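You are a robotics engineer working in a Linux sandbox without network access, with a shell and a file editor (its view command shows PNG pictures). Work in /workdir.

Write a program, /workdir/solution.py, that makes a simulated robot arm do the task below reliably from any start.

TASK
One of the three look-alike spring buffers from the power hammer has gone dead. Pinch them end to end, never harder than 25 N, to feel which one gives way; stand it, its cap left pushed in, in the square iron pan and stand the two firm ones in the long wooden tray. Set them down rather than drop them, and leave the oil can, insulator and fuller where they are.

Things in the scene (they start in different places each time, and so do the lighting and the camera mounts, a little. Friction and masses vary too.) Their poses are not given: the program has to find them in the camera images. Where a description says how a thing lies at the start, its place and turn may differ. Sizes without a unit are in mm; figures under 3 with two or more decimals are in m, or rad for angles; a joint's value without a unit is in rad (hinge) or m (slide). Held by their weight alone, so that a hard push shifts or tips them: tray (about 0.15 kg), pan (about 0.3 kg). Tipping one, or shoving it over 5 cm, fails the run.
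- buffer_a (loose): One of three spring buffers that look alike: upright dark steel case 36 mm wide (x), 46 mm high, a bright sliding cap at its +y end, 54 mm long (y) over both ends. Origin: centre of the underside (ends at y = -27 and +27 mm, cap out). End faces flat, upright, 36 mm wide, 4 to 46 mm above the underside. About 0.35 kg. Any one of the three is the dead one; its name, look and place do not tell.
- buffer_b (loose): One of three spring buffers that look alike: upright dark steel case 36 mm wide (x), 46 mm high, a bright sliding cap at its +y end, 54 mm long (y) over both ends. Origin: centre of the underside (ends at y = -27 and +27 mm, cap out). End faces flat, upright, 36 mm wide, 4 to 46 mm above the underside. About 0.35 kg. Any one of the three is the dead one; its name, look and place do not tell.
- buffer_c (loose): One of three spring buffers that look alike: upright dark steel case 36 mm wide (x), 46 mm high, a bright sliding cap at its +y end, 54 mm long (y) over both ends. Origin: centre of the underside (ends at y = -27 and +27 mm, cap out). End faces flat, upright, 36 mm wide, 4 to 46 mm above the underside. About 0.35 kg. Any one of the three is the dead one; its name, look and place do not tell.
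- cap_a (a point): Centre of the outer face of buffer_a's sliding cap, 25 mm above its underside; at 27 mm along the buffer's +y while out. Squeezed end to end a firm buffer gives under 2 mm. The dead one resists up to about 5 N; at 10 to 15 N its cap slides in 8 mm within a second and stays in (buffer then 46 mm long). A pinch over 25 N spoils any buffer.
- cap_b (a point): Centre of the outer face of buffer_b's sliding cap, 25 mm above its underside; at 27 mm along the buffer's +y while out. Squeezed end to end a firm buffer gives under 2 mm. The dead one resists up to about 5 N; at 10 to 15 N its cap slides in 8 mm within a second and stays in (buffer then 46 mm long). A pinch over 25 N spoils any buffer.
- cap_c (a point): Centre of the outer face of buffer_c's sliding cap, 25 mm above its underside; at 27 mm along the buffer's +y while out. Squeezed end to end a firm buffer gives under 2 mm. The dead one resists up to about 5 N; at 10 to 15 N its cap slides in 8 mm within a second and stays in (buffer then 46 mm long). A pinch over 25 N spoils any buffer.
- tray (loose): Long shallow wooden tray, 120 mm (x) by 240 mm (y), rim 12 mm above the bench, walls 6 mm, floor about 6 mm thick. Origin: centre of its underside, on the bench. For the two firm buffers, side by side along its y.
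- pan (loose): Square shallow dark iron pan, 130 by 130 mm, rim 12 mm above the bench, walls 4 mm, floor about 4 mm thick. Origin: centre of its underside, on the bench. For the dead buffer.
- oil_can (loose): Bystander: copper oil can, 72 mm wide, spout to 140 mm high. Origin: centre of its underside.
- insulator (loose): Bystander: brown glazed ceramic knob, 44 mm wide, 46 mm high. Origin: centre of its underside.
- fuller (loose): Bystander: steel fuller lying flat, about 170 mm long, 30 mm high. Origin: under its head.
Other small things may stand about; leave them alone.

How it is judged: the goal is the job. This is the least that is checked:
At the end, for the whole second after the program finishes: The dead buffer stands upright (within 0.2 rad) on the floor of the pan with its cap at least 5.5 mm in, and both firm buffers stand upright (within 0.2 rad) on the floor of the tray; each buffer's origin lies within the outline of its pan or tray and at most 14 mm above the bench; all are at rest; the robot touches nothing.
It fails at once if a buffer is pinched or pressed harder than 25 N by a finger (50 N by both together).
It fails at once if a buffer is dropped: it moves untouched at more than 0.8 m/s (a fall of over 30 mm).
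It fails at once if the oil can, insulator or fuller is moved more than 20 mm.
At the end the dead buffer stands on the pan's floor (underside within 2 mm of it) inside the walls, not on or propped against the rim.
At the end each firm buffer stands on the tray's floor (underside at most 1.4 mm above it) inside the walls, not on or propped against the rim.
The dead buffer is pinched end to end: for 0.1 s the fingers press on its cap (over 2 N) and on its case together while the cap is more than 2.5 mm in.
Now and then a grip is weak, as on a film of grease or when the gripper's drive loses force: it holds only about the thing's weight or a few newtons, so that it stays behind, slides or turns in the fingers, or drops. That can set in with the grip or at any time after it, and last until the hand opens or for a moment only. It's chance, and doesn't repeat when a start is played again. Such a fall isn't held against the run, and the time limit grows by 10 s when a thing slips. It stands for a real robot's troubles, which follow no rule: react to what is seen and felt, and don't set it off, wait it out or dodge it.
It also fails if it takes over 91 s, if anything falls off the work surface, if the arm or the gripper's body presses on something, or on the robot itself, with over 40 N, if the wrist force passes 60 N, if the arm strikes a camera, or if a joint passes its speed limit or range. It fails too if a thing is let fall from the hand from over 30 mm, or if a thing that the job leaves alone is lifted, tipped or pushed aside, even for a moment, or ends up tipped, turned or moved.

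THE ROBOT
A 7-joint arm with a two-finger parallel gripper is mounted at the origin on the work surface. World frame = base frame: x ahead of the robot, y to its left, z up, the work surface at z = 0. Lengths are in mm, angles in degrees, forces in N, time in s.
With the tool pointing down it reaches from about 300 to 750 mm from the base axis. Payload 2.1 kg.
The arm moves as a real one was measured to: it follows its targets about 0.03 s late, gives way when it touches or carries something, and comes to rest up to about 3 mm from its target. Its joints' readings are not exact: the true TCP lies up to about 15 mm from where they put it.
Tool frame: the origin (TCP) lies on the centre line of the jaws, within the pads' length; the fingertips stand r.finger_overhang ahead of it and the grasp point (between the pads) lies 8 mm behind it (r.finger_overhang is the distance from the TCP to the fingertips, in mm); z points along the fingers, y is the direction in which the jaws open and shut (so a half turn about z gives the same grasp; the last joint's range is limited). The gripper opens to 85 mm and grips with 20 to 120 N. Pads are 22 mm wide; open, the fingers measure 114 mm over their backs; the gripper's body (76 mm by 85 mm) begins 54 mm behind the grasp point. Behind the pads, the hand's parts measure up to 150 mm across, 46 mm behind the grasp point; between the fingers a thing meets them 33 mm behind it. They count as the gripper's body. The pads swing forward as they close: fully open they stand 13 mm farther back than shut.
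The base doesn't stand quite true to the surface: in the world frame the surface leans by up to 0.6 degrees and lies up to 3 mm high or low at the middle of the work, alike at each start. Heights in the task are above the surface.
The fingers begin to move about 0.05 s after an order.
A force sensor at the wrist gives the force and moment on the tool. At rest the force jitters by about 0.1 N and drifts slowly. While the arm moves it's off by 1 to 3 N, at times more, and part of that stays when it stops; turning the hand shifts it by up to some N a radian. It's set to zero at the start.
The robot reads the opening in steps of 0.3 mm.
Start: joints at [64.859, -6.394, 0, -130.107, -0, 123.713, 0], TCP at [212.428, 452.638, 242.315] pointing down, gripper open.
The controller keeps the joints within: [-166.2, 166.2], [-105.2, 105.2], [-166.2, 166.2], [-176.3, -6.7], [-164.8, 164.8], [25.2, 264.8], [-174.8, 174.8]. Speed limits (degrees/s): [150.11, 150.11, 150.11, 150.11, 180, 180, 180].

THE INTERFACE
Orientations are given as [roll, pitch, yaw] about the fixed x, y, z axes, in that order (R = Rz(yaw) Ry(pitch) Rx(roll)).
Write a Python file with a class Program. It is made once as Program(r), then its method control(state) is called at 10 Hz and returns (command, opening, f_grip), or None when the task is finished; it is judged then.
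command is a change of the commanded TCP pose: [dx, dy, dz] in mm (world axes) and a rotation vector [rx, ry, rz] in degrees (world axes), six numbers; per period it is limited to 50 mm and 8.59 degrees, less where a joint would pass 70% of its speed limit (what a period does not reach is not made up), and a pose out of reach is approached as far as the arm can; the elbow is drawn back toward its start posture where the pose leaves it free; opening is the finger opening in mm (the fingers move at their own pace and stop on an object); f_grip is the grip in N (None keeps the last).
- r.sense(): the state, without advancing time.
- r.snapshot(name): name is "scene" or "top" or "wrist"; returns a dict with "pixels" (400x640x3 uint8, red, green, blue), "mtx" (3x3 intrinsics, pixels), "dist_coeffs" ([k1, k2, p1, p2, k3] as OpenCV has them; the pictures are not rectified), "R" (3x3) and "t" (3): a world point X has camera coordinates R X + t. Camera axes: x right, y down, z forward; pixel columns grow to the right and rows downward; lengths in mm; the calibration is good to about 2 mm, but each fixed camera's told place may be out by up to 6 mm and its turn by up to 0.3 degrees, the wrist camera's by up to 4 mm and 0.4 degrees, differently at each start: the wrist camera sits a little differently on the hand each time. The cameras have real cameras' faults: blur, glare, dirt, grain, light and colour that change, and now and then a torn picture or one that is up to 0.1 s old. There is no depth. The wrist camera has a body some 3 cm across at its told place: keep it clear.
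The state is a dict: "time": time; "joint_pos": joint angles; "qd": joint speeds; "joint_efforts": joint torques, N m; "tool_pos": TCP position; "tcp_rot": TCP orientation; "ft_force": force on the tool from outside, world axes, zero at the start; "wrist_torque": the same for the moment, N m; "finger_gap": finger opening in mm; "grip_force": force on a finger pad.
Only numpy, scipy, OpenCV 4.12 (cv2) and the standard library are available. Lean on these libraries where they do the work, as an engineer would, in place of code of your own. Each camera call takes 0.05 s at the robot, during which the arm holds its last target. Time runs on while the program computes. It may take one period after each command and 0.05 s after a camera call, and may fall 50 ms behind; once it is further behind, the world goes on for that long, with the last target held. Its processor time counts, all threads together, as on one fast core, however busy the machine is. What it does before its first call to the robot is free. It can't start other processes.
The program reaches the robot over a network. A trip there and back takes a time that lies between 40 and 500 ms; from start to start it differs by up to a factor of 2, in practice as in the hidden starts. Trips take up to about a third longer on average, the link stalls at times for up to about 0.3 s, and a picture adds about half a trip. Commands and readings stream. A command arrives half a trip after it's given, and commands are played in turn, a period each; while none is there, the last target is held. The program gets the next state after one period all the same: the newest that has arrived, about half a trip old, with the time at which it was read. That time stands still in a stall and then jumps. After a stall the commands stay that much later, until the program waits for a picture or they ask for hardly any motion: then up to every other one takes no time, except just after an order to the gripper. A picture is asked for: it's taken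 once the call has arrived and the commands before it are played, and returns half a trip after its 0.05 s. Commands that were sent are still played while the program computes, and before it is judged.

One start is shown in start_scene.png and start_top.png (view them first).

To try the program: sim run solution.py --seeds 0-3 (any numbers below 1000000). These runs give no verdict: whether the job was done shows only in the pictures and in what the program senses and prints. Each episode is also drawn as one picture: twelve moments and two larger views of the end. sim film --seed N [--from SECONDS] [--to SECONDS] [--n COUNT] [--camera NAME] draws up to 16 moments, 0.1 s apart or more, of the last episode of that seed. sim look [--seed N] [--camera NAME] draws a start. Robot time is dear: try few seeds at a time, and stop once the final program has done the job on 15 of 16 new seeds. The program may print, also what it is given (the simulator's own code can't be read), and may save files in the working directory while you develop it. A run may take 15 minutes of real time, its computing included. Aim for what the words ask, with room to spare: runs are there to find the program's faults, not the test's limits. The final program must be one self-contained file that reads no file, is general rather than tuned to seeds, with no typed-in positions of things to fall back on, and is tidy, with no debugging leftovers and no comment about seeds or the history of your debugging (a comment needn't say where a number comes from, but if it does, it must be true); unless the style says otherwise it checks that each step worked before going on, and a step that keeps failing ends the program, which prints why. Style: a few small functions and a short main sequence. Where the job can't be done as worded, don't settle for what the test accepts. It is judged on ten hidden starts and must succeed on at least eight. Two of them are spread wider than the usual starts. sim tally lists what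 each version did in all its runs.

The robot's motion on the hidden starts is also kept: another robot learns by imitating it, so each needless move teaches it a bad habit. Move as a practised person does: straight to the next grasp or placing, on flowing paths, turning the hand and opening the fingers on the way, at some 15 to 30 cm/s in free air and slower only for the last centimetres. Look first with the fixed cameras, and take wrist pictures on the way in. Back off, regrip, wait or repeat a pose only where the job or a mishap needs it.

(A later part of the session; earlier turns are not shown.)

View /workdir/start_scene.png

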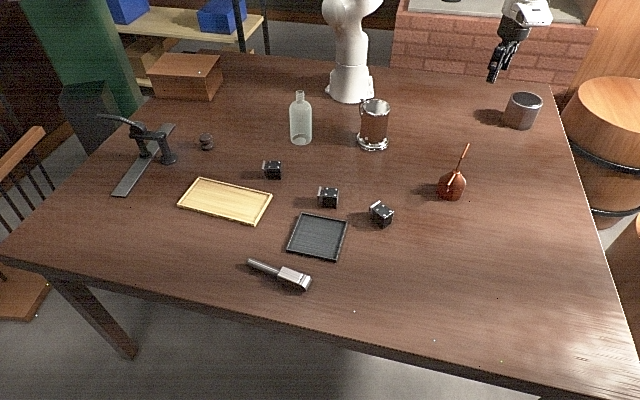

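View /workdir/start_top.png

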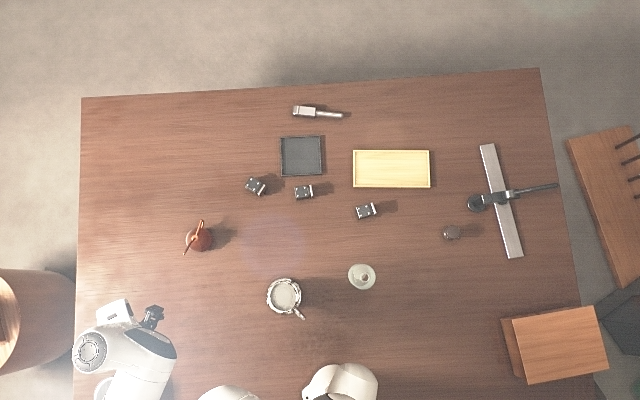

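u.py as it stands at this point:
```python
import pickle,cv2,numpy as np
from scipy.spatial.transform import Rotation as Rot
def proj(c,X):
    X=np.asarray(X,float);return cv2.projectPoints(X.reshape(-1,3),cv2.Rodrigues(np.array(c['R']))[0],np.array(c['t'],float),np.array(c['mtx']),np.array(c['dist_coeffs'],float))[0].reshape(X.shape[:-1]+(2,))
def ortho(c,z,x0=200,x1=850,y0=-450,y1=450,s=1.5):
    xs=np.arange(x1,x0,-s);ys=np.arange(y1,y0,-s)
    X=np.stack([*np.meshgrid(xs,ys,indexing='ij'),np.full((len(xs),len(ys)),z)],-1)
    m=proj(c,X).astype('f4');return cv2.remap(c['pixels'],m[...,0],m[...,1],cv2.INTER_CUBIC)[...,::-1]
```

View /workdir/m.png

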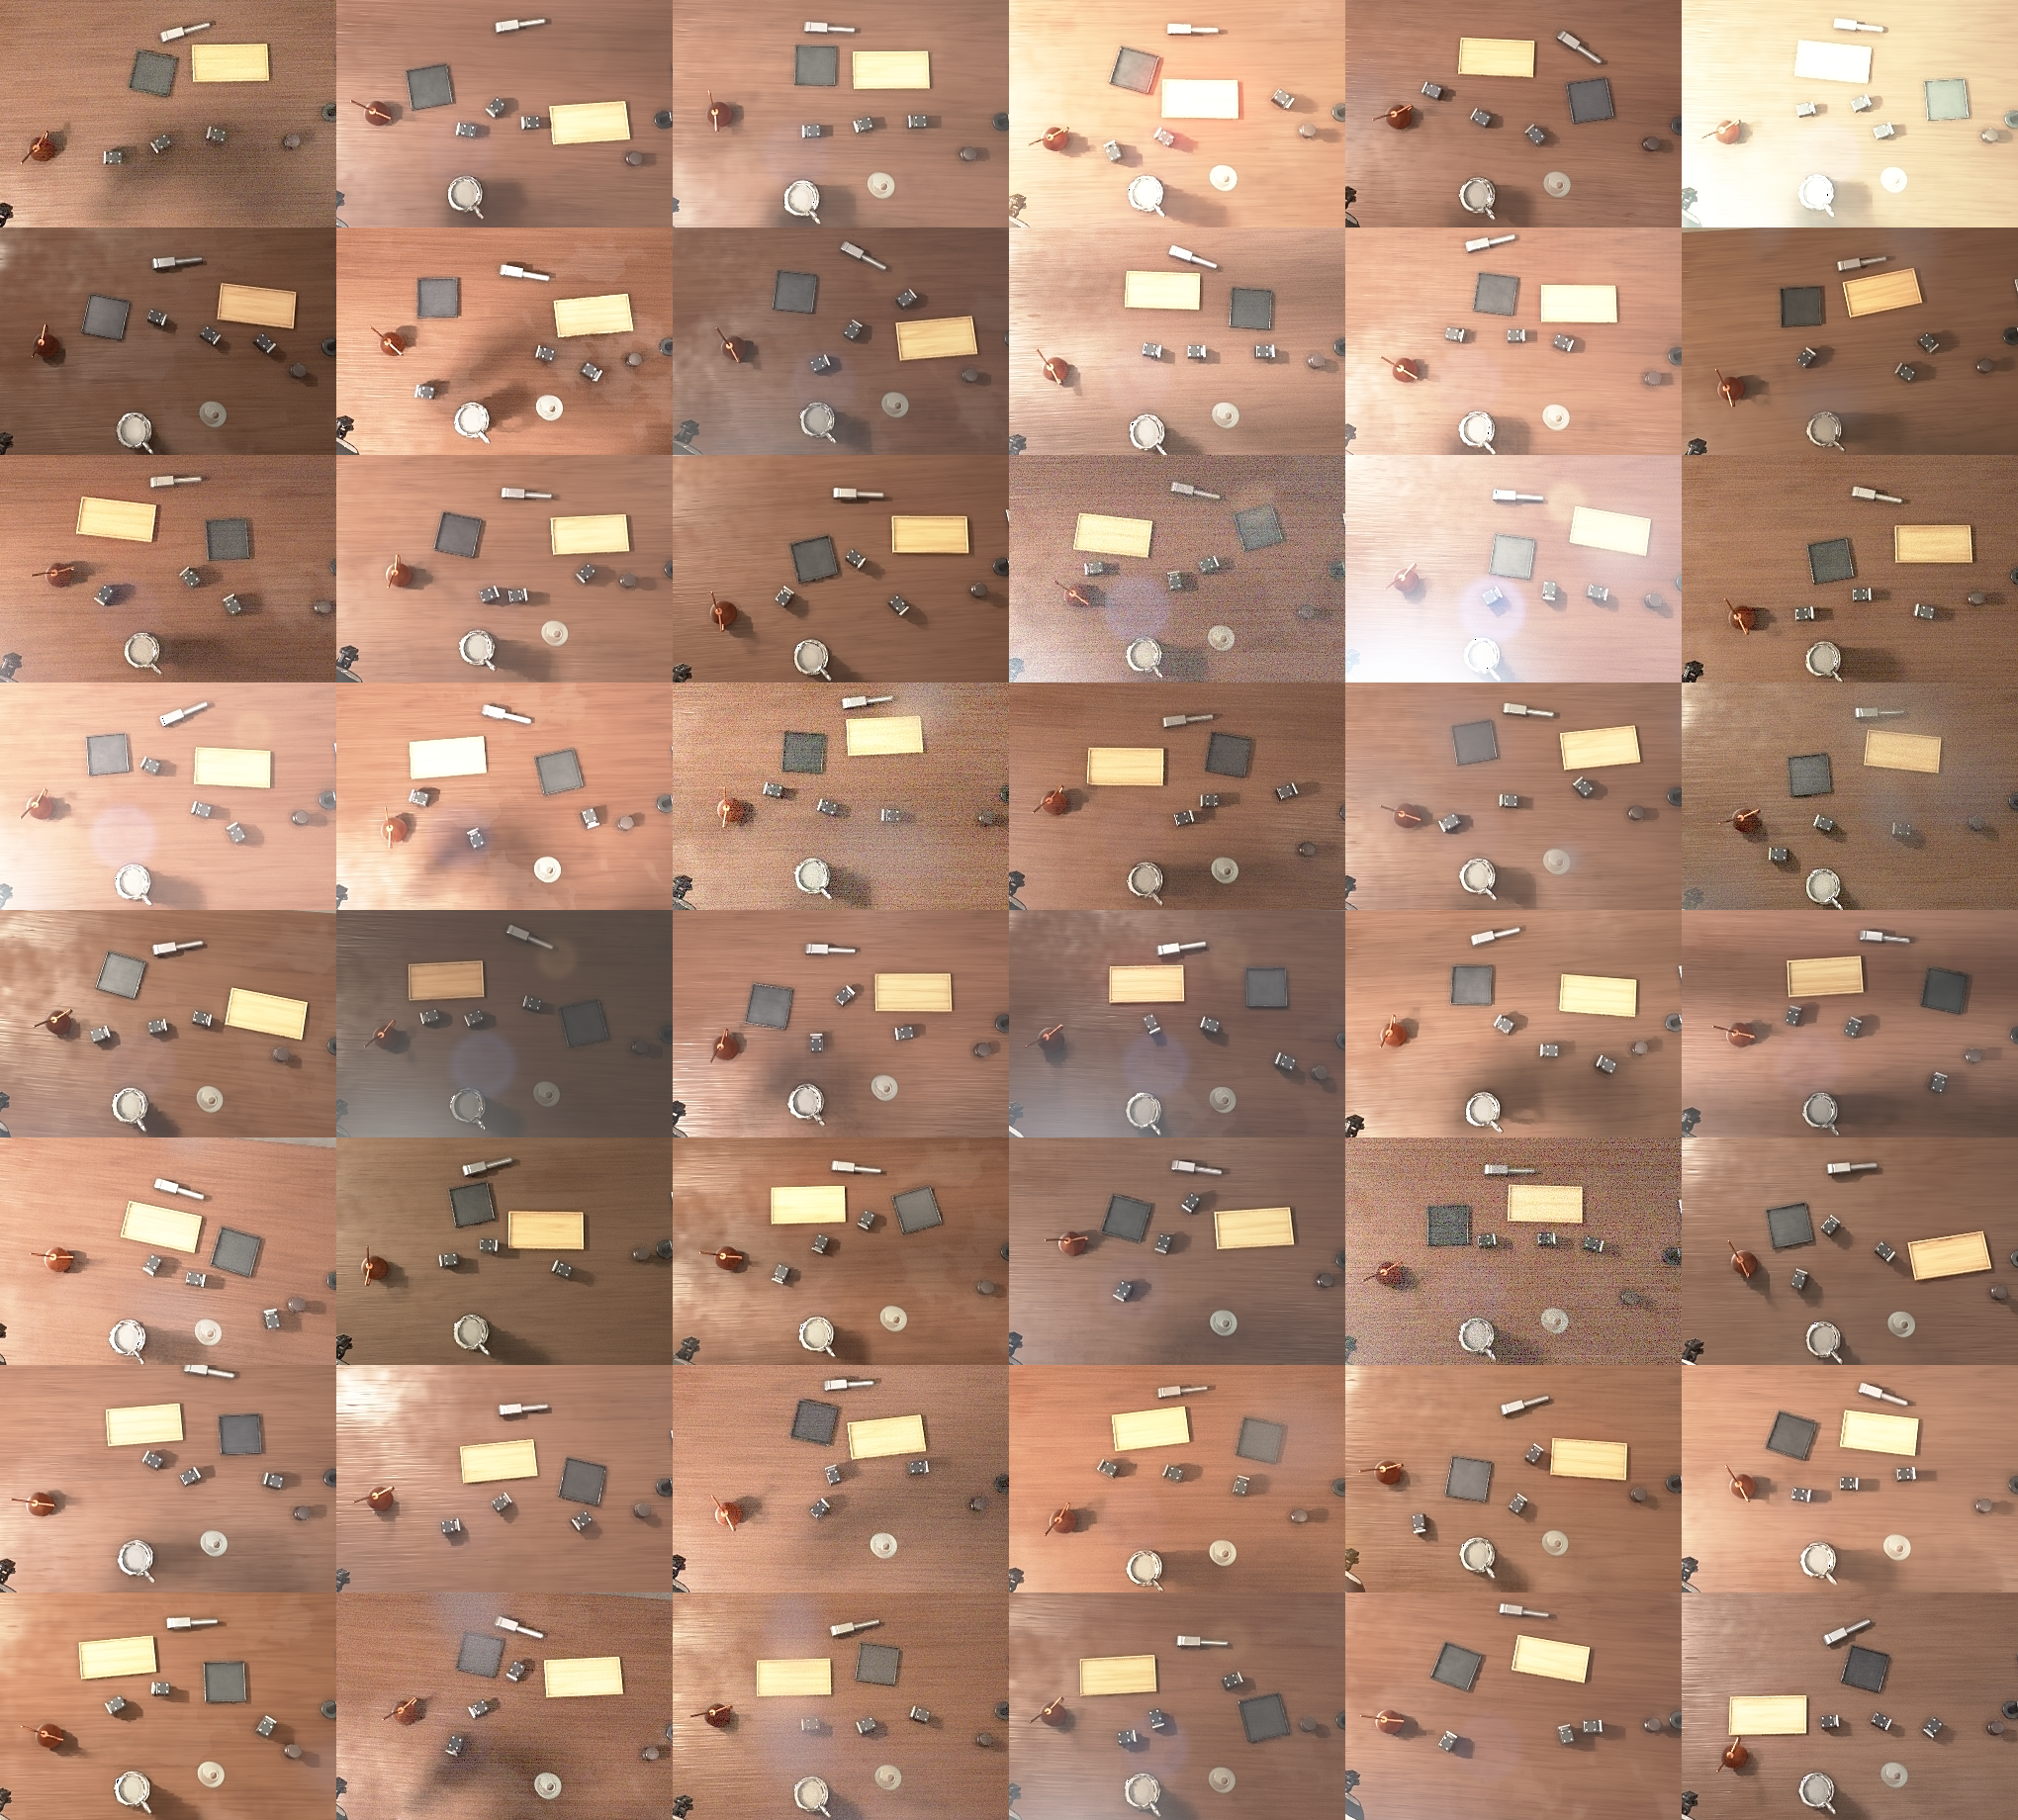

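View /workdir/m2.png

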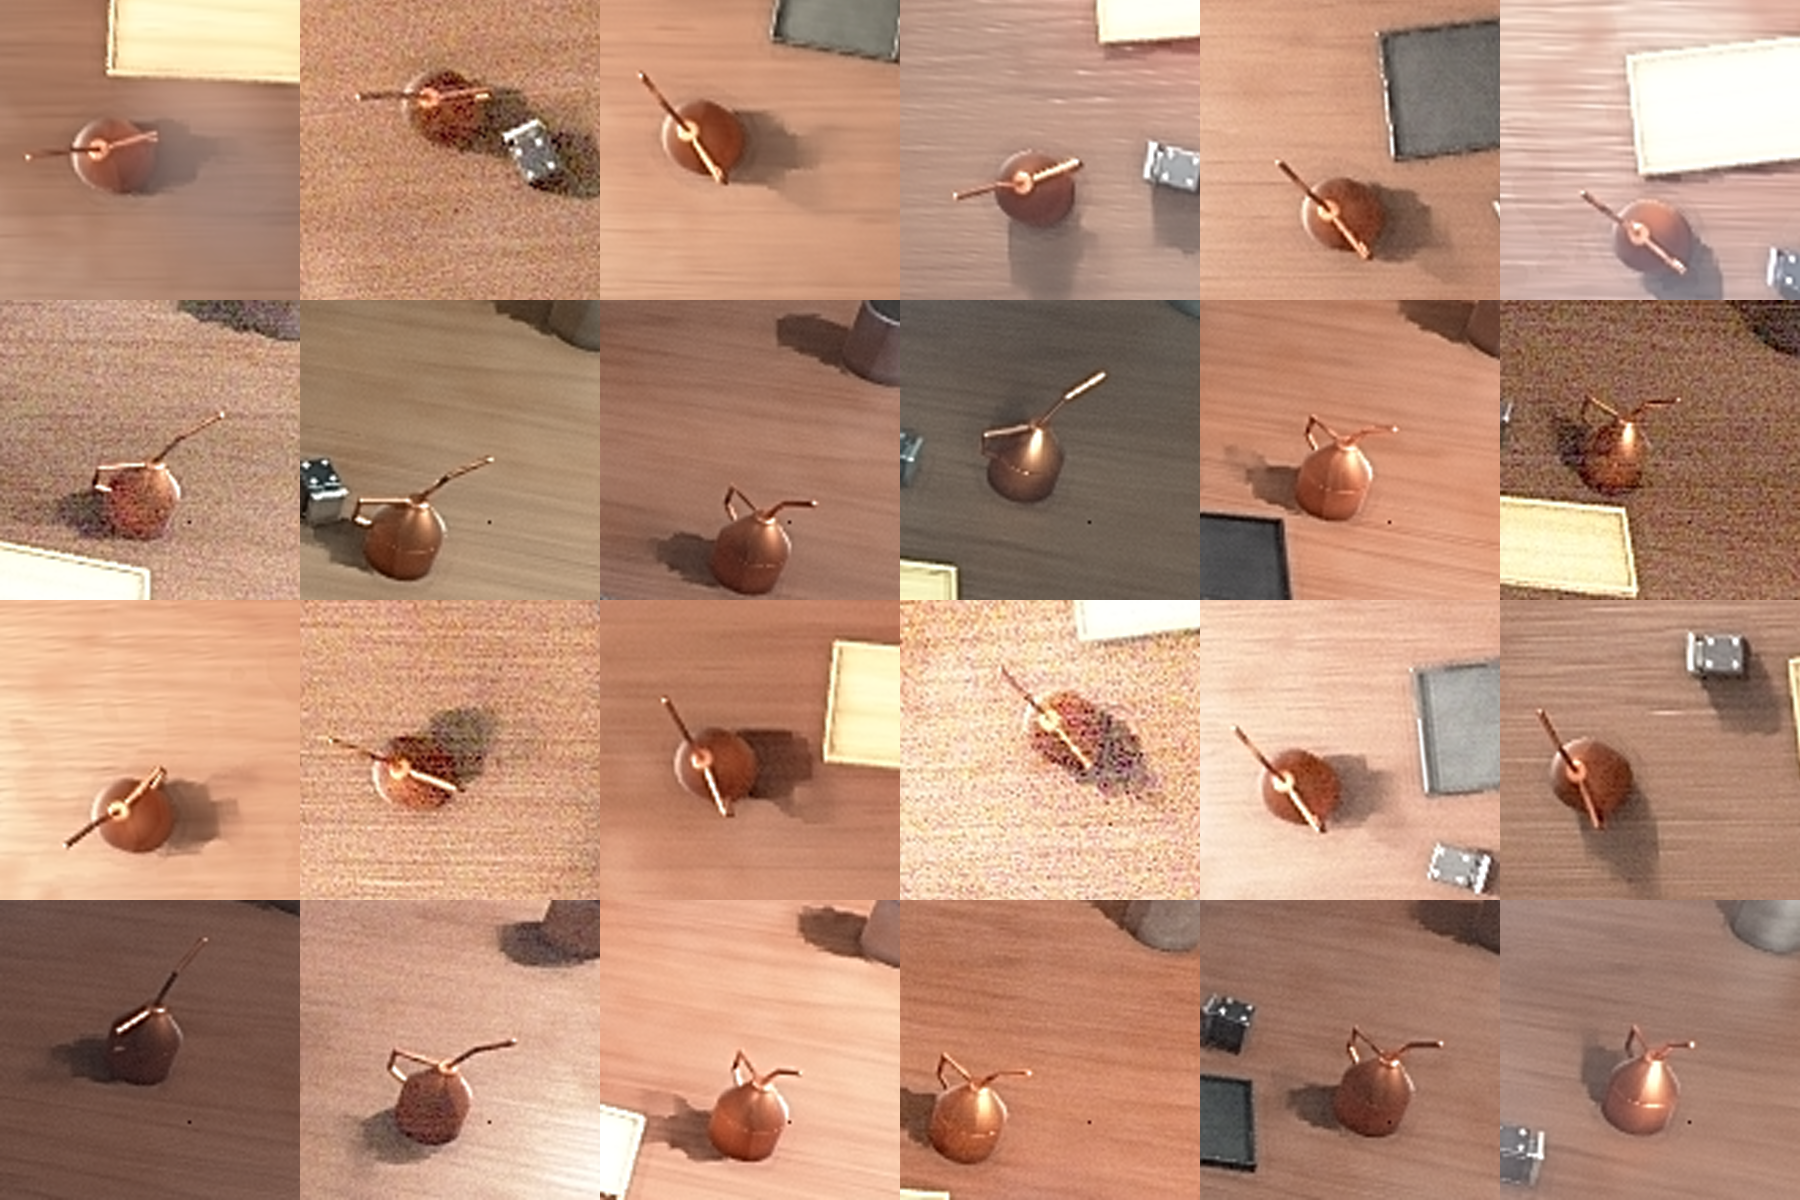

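```bash
cd /workdir; cat > e2.py <<'E'
import pickle,numpy as np
from scipy.spatial.transform import Rotation as Rot
class Program:
    def __init__(s,r): s.r=r; s.g=s.main(); s.o=74; s.L=[]; s.P=[];s.tag=''
    def control(s,st):
        s.st=st; s.L.append((st,s.o,s.tag,getattr(s,'p',None)))
        pickle.dump((s.L,s.P),open('/workdir/d/e2.pk','wb')) if len(s.L)%10==0 else 0
        return next(s.g,None)
    def move(s,p,yaw,T):
        p=np.array(p,float);R=Rot.from_euler('xyz',[180,0,yaw],degrees=True)
        d=p-s.p;rv=(R*s.R.inv()).as_rotvec(degrees=True);n=int(T*10)
        u=np.linspace(0,1,n+1);u=np.diff(3*u**2-2*u**3)
        for k in u:
            s.p=s.p+d*k
            yield np.r_[d*k,rv*k],s.o,20
        s.R=R
    def wait(s,n):
        for i in range(n): yield np.zeros(6),s.o,20
    def snap(s,n='wrist'):
        c=s.r.snapshot(n);c['st']=s.r.sense();s.P.append(c)
    def main(s):
        s.p=s.st['tool_pos'].copy();s.R=Rot.from_euler('xyz',s.st['tcp_rot'],degrees=True)
        yield from s.move([483.8,50.4,200],13,2.2)
        for k,(x,y,a) in enumerate([(483.8,50.4,13),(578.2,-106,37),(430.6,199,33)]):
            s.tag=''
            yield from s.move([x,y,95],a,1.6); s.snap()
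            yield from s.move([x,y,33],a,1.); s.snap()
            s.tag='close'
            if k==0:
                for o in range(72,34,-3): s.o=o; yield from s.wait(1)
            elif k==1:
                for o in (66,60,56,52,46,38): s.o=o; yield from s.wait(1)
            else: s.o=0
            yield from s.wait(14); s.snap();s.snap('scene')
            s.tag='lift'
            yield from s.move([x,y,60],a,.6); yield from s.wait(3)
            yield from s.move([x,y,38],a,.6)
            s.tag='down'
            f0=s.st['ft_force'][2]
            while s.st['ft_force'][2]-f0<8 and s.p[2]>22:
                s.p=s.p-[0,0,1]; yield [0,0,-1,0,0,0],s.o,20
            yield from s.wait(4)
            s.tag='open';s.o=74
            yield from s.wait(6)
            yield from s.move([x,y,95],a,.7)
        pickle.dump((s.L,s.P),open('/workdir/d/e2.pk','wb'))
E
sim run e2.py --seeds 3; python3 -c "
from u import *
L,P=pickle.load(open('d/e2.pk','rb'))
I=[p['pixels'][...,::-1] for p in P]
I+=[I[0]*0]*(12-len(I))
cv2.imwrite('m.png',np.vstack([np.hstack(I[i:i+3]) for i in range(0,12,4)]))
for s,o,t,p in L:
  if t: print(t,round(s['time'],2),o,round(p[2],1),s['tool_pos'][2].round(1),s['ft_force'].round(1),round(s['finger_gap'],1),round(s['grip_force'],1))
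"
```

View /workdir/m.png

```text
seed 3: ran (30.8 s)
  peaks (forces smoothed over 0.04 s; joint_speed as a share of its limit): {'wrist_N': 8.75, 'joint_speed': 0.22}
seed 3 drawn, picture: /workdir/pics/film_18_3.png
1 run
close 5.16 72 33.0 33.2 [ 0.3 -0.6 -0.4] 73.9 0.0
close 5.26 69 33.0 33.2 [ 0.2 -0.4 -0.4] 72.0 0.0
close 5.36 66 33.0 33.1 [ 0.1 -0.4 -0.5] 68.9 0.0
close 5.46 63 33.0 33.0 [ 0.1 -0.5 -0.3] 66.1 0.0
close 5.56 60 33.0 33.0 [ 0.3 -0.4 -0.5] 63.0 0.0
close 5.66 57 33.0 32.9 [ 0.2 -0.5 -0.4] 59.9 0.0
close 5.76 54 33.0 32.9 [ 0.4 -0.4 -0.4] 57.1 0.0
close 5.86 51 33.0 33.0 [-0.5 -0.9  0.2] 54.0 3.2
close 5.96 48 33.0 33.7 [ 0.6 -0.9 -3.7] 51.2 5.4
close 6.06 45 33.0 34.0 [-0.5 -2.4  5.9] 48.2 6.9
close 6.16 42 33.0 34.6 [ 0.3 -1.8  2.8] 45.4 20.0
close 6.26 39 33.0 34.6 [ 0.3 -1.9  4.5] 45.4 20.6
close 6.36 36 33.0 34.6 [-0.1 -1.9  5.1] 45.4 20.8
close 6.46 36 33.0 34.6 [-0.2 -1.9  5.1] 45.4 20.7
close 6.56 36 33.0 34.6 [-0.2 -1.9  5.2] 45.4 20.7
close 6.66 36 33.0 34.6 [-0.2 -1.8  5.2] 45.4 20.7
close 6.76 36 33.0 34.6 [-0.1 -1.8  5.1] 45.4 20.7
close 6.86 36 33.0 34.6 [-0.2 -1.8  5.1] 45.4 20.7
close 6.96 36 33.0 34.6 [-0.2 -1.8  5.2] 45.4 20.7
close 7.06 36 33.0 34.6 [-0.1 -1.9  5.1] 45.4 20.7
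close 7.16 36 33.0 34.6 [-0.2 -2.   5.2] 45.4 20.7
close 7.26 36 33.0 34.6 [-0.1 -2.   5. ] 45.4 20.7
close 7.36 36 33.0 34.6 [-0.2 -1.9  5. ] 45.4 20.7
close 7.46 36 33.0 34.6 [-0.2 -2.   5. ] 45.4 20.7
close 7.56 36 33.0 34.6 [-0.2 -2.   5.1] 45.4 20.7
close 7.66 36 33.0 34.6 [-0.1 -2.   5.1] 45.4 20.7
close 7.76 36 33.0 34.6 [-0.2 -2.   5.1] 45.4 20.7
lift 8.16 36 35.0 34.6 [-0.  -2.   3.4] 45.4 20.3
lift 8.26 36 40.0 34.8 [ 0.3 -0.8 -2.5] 45.4 20.7
lift 8.36 36 46.5 36.2 [-0.  -0.5 -5.5] 45.4 21.0
lift 8.46 36 53.0 43.2 [ 0.1 -0.2 -4.7] 45.4 21.1
lift 8.56 36 58.0 52.1 [ 0.7 -0.6 -3.8] 45.4 21.1
lift 8.66 36 60.0 57.7 [ 0.  -0.4 -3.3] 45.4 21.1
lift 8.76 36 60.0 58.9 [ 0.2 -0.2 -4.2] 45.4 21.1
lift 8.86 36 60.0 58.5 [-0.  -0.4 -4.6] 45.4 21.1
lift 8.96 36 60.0 58.4 [ 0.2 -0.4 -4.2] 45.4 21.1
lift 9.06 36 58.4 58.4 [ 0.1 -0.4 -4.4] 45.4 21.1
lift 9.16 36 54.3 57.9 [ 0.1 -0.5 -3.6] 45.4 21.1
lift 9.26 36 49.0 54.5 [-0.2 -0.5 -3.3] 45.4 21.1
lift 9.36 36 43.7 48.1 [-0.3 -0.5 -3.9] 45.4 21.1
lift 9.46 36 39.6 41.7 [-0.2 -0.7 -4.5] 45.4 21.1
lift 9.56 36 38.0 37.6 [ 0.1 -0.9 -4.3] 45.4 21.1
down 9.66 36 37.0 36.3 [ 0.  -0.5 -4.3] 45.4 21.1
down 9.76 36 36.0 36.2 [ 0.1 -0.5 -3.7] 45.4 21.1
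down 9.86 36 35.0 35.5 [-0.1 -0.6 -4. ] 45.4 21.1
down 9.96 36 34.0 34.8 [ 0.1 -0.6 -3.6] 45.4 21.0
down 10.06 36 33.0 34.6 [-1.1 -0.4  1.4] 45.4 22.7
down 10.16 36 32.0 34.6 [-1.5 -0.8  3.1] 45.4 23.1
down 10.26 36 31.0 34.6 [-2.2 -1.1  5.6] 45.4 23.7
down 10.36 36 31.0 34.5 [-2.6 -1.1  7. ] 45.4 24.0
down 10.46 36 31.0 34.5 [-2.6 -1.   7.2] 45.4 24.1
down 10.56 36 31.0 34.5 [-2.6 -0.9  7.2] 45.4 24.1
down 10.66 36 31.0 34.5 [-2.6 -1.   7.4] 45.4 24.1
open 10.76 74 31.0 34.5 [-2.7 -1.   7.4] 45.4 24.2
open 10.86 74 31.0 32.8 [ 0.2 -0.3 -0. ] 56.0 0.0
open 10.96 74 31.0 30.6 [-0.2 -0.4 -0.8] 70.3 0.0
open 11.06 74 31.0 30.8 [-0.2 -0.4  0.1] 73.9 0.0
open 11.16 74 31.0 31.0 [ 0.1 -0.5 -0.5] 73.9 0.0
open 11.26 74 31.0 31.0 [ 0.  -0.5 -0.4] 73.9 0.0
open 11.36 74 34.5 31.1 [-0.1 -0.5 -0.7] 73.9 0.0
open 11.46 74 43.7 32.9 [-0.4 -0.6 -1.8] 73.9 0.0
open 11.56 74 56.2 41.3 [-0.2 -0.3 -1.6] 73.9 0.0
open 11.66 74 69.8 56.1 [ 0.4 -0.9 -0.7] 73.9 0.0
open 11.76 74 82.3 71.5 [ 0.2 -0.6 -0.2] 73.9 0.0
open 11.86 74 91.5 83.8 [ 0.3 -0.3 -0.5] 73.9 0.0
open 11.96 74 95.0 92.4 [ 0.2 -0.2 -0.1] 73.9 0.0
close 14.95 66 33.0 33.2 [ 0.  -0.3 -0.3] 73.9 0.0
close 15.05 60 33.0 33.2 [-0.3 -0.5 -0.5] 66.1 0.0
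close 15.15 56 33.0 33.2 [-0.  -0.4 -0.3] 60.2 0.0
close 15.25 52 33.0 33.2 [-0.1 -0.4 -0.2] 56.0 0.0
close 15.35 46 33.0 34.0 [ 0.8 -0.6 -2.8] 52.6 21.8
close 15.45 38 33.0 33.6 [-0.  -0.6  1.9] 52.6 22.5
close 15.55 38 33.0 33.6 [ 0.1 -1.   0.9] 52.6 22.4
close 15.65 38 33.0 33.6 [ 0.2 -1.   1.1] 52.6 22.4
close 15.75 38 33.0 33.6 [ 0.1 -1.   1.3] 52.6 22.4
close 15.85 38 33.0 33.6 [-0.  -0.9  1.7] 52.6 22.4
close 15.95 38 33.0 33.6 [-0.2 -0.9  1.9] 52.6 22.5
close 16.05 38 33.0 33.6 [-0.2 -1.   1.9] 52.6 22.5
close 16.15 38 33.0 33.6 [-0.2 -0.9  2. ] 52.6 22.5
close 16.25 38 33.0 33.6 [-0.3 -0.9  2.1] 52.6 22.5
close 16.35 38 33.0 33.6 [-0.3 -0.9  2.2] 52.6 22.5
close 16.45 38 33.0 33.6 [-0.4 -0.9  2.3] 52.6 22.5
close 16.55 38 33.0 33.6 [-0.4 -0.9  2.3] 52.6 22.5
close 16.65 38 33.0 33.6 [-0.4 -0.9  2.3] 52.6 22.5
close 16.75 38 33.0 33.6 [-0.4 -1.   2.3] 52.6 22.5
close 16.85 38 33.0 33.6 [-0.5 -1.   2.3] 52.6 22.5
lift 17.25 38 35.0 33.6 [-0.1 -1.   0.8] 52.6 22.3
lift 17.35 38 40.0 33.8 [ 0.4 -0.7 -3.7] 52.6 21.6
lift 17.45 38 46.5 35.9 [ 0.1 -0.3 -5.6] 52.6 21.6
lift 17.55 38 53.0 43.5 [-0.  -0.3 -4.2] 52.6 21.6
lift 17.65 38 58.0 52.4 [ 0.4 -0.6 -3.3] 52.6 21.6
lift 17.75 38 60.0 57.6 [ 0.3 -0.4 -2.9] 52.6 21.6
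lift 17.85 38 60.0 58.7 [ 0.4 -0.  -3.6] 52.6 21.6
lift 17.95 38 60.0 58.2 [ 0.1 -0.2 -3.9] 52.6 21.6
lift 18.05 38 60.0 58.2 [ 0.2 -0.4 -3.7] 52.6 21.6
lift 18.15 38 58.4 58.2 [ 0.3 -0.5 -3.7] 52.6 21.6
lift 18.25 38 54.3 57.7 [ 0.4 -0.4 -3.1] 52.6 21.6
lift 18.35 38 49.0 54.4 [ 0.3  0.  -2.8] 52.6 21.6
lift 18.45 38 43.7 47.9 [ 0.1 -0.  -3.5] 52.6 21.6
lift 18.55 38 39.6 41.3 [ 0.5  0.1 -4.2] 52.6 21.6
lift 18.65 38 38.0 37.3 [ 0.1 -0.  -4.3] 52.6 21.6
down 18.75 38 37.0 36.1 [-0.  -0.1 -4. ] 52.6 21.6
down 18.85 38 36.0 36.1 [ 0.1 -0.1 -3.5] 52.6 21.6
down 18.95 38 35.0 35.3 [ 0.2 -0.2 -3.5] 52.6 21.6
down 19.05 38 34.0 33.8 [ 0.  -0.2 -3.5] 52.6 21.7
down 19.15 38 33.0 33.7 [-2.   0.5  3.8] 52.6 22.9
down 19.25 38 33.0 33.7 [-0.9 -0.2  0.3] 52.6 22.2
down 19.35 38 33.0 33.7 [-1.  -0.1  0.5] 52.6 22.2
down 19.45 38 33.0 33.7 [-0.9 -0.2  0.5] 52.6 22.2
down 19.55 38 33.0 33.7 [-0.9 -0.1  0.5] 52.6 22.2
open 19.65 74 33.0 33.7 [-0.8 -0.1  0.5] 52.6 22.2
open 19.75 74 33.0 33.6 [ 0.  -0.3 -0. ] 63.3 0.0
open 19.85 74 33.0 33.6 [ 0.1 -0.4 -0.1] 73.9 0.0
open 19.95 74 33.0 33.7 [ 0.1 -0.2 -0.1] 73.9 0.0
open 20.05 74 33.0 33.7 [ 0.1 -0.1 -0.1] 73.9 0.0
open 20.15 74 33.0 33.7 [-0.  -0.2 -0.2] 73.9 0.0
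open 20.25 74 36.4 33.7 [-0.1 -0.2 -0.4] 73.9 0.0
open 20.35 74 45.3 35.1 [-0.2  0.1 -1.7] 73.9 0.0
open 20.45 74 57.4 42.6 [ 0.  -0.5 -1.8] 73.9 0.0
open 20.55 74 70.6 57.2 [ 0.7 -0.6 -0.2] 73.9 0.0
open 20.65 74 82.7 72.7 [ 0.2 -0.4 -0. ] 73.9 0.0
open 20.75 74 91.6 84.5 [-0.1 -0.9  0.2] 73.9 0.0
open 20.85 74 95.0 92.4 [ 0.3 -0.6  0.4] 73.9 0.0
close 23.84 0 33.0 33.2 [ 0.   0.1 -0.1] 73.9 0.0
close 23.94 0 33.0 33.2 [0.1 0.  0. ] 63.6 0.0
close 24.04 0 33.0 34.0 [ 2.1  0.3 -2.2] 52.4 23.2
close 24.14 0 33.0 33.6 [ 0.8 -0.7  1.4] 52.6 23.4
close 24.24 0 33.0 33.6 [-0.3 -0.7  2.6] 52.6 23.7
close 24.34 0 33.0 33.6 [-0.4 -0.8  2.6] 52.6 23.7
close 24.44 0 33.0 33.6 [-0.5 -0.7  2.8] 52.6 23.7
close 24.54 0 33.0 33.6 [-0.4 -0.7  2.7] 52.6 23.7
close 24.64 0 33.0 33.6 [-0.5 -0.8  2.7] 52.6 23.7
close 24.74 0 33.0 33.6 [-0.5 -0.7  2.7] 52.6 23.7
close 24.84 0 33.0 33.6 [-0.4 -0.6  2.6] 52.6 23.7
close 24.94 0 33.0 33.6 [-0.4 -0.6  2.6] 52.6 23.7
close 25.04 0 33.0 33.6 [-0.5 -0.6  2.7] 52.6 23.7
close 25.14 0 33.0 33.6 [-0.5 -0.7  2.7] 52.6 23.7
lift 25.53 0 35.0 33.6 [-0.2 -0.5  0.9] 52.4 23.3
lift 25.63 0 40.0 33.8 [ 0.3 -0.2 -4.5] 52.4 22.1
lift 25.73 0 46.5 36.0 [-0.3 -0.  -5.7] 52.4 22.0
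lift 25.83 0 53.0 43.6 [ 0.6 -0.5 -4.3] 52.4 22.1
lift 25.93 0 58.0 52.3 [ 0.5 -0.4 -3.8] 52.4 22.1
lift 26.03 0 60.0 57.4 [-0.1 -0.4 -3.6] 52.4 22.1
lift 26.13 0 60.0 58.7 [ 0.2  0.2 -4. ] 52.4 22.1
lift 26.23 0 60.0 58.4 [ 0.1  0.  -4.5] 52.4 22.1
lift 26.33 0 60.0 58.3 [ 0.2 -0.1 -4.4] 52.4 22.1
lift 26.43 0 58.4 58.3 [ 0.2 -0.1 -4.4] 52.4 22.1
lift 26.53 0 54.3 57.8 [ 0.2 -0.1 -3.8] 52.4 22.1
lift 26.63 0 49.0 54.6 [ 0.2 -0.2 -3.7] 52.4 22.1
lift 26.73 0 43.7 48.2 [ 0.  -0.6 -4.1] 52.4 22.1
lift 26.83 0 39.6 41.7 [ 0.3  0.  -4.4] 52.4 22.1
lift 26.93 0 38.0 37.6 [ 0.3 -0.2 -4.9] 52.4 22.1
down 27.03 0 37.0 36.3 [ 0.3 -0.2 -4.5] 52.4 22.1
down 27.13 0 36.0 36.2 [ 0.2 -0.3 -4. ] 52.4 22.1
down 27.23 0 35.0 35.5 [ 0.1 -0.2 -4.1] 52.4 22.1
down 27.33 0 34.0 34.0 [ 0.  -0.4 -4.4] 52.4 22.1
down 27.43 0 33.0 33.7 [-0.1 -0.3 -3.3] 52.4 22.3
down 27.53 0 32.0 33.7 [-0.9 -0.7  0.1] 52.4 23.0
down 27.63 0 31.0 33.6 [-1.5 -1.   2.6] 52.6 23.6
down 27.73 0 30.0 33.6 [-1.9 -1.4  5.3] 52.6 24.2
down 27.83 0 30.0 33.5 [-2.4 -1.6  6.9] 52.6 24.6
down 27.93 0 30.0 33.5 [-2.3 -1.7  7.1] 52.6 24.6
down 28.03 0 30.0 33.5 [-2.6 -1.5  7.4] 52.6 24.6
down 28.13 0 30.0 33.5 [-2.6 -1.6  7.6] 52.6 24.7
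open 28.23 74 30.0 33.5 [-2.7 -1.7  7.8] 52.6 24.7
open 28.33 74 30.0 31.8 [ 0.1 -0.1  0.1] 63.0 0.0
open 28.43 74 30.0 29.7 [ 0.3 -0.1 -0.8] 73.9 0.0
open 28.53 74 30.0 29.9 [ 0.2 -0.2 -0.3] 73.9 0.0
open 28.63 74 30.0 30.1 [ 0.2 -0.2 -0.5] 73.9 0.0
open 28.73 74 30.0 30.1 [ 0.4 -0.2 -0.3] 73.9 0.0
open 28.83 74 33.6 30.1 [ 0.2 -0.1 -0.6] 73.9 0.0
open 28.93 74 42.9 32.0 [-0.1 -0.3 -1.7] 73.9 0.0
open 29.03 74 55.6 40.5 [ 0.1 -0.5 -1.8] 73.9 0.0
open 29.13 74 69.4 55.5 [ 0.3 -0.2 -1. ] 73.9 0.0
open 29.23 74 82.1 71.2 [-0.1 -0.4  0.3] 73.9 0.0
open 29.33 74 91.4 83.7 [ 0.4 -0.9  0.8] 73.9 0.0
open 29.43 74 95.0 92.4 [0.5 0.  0.6] 73.9 0.0
```

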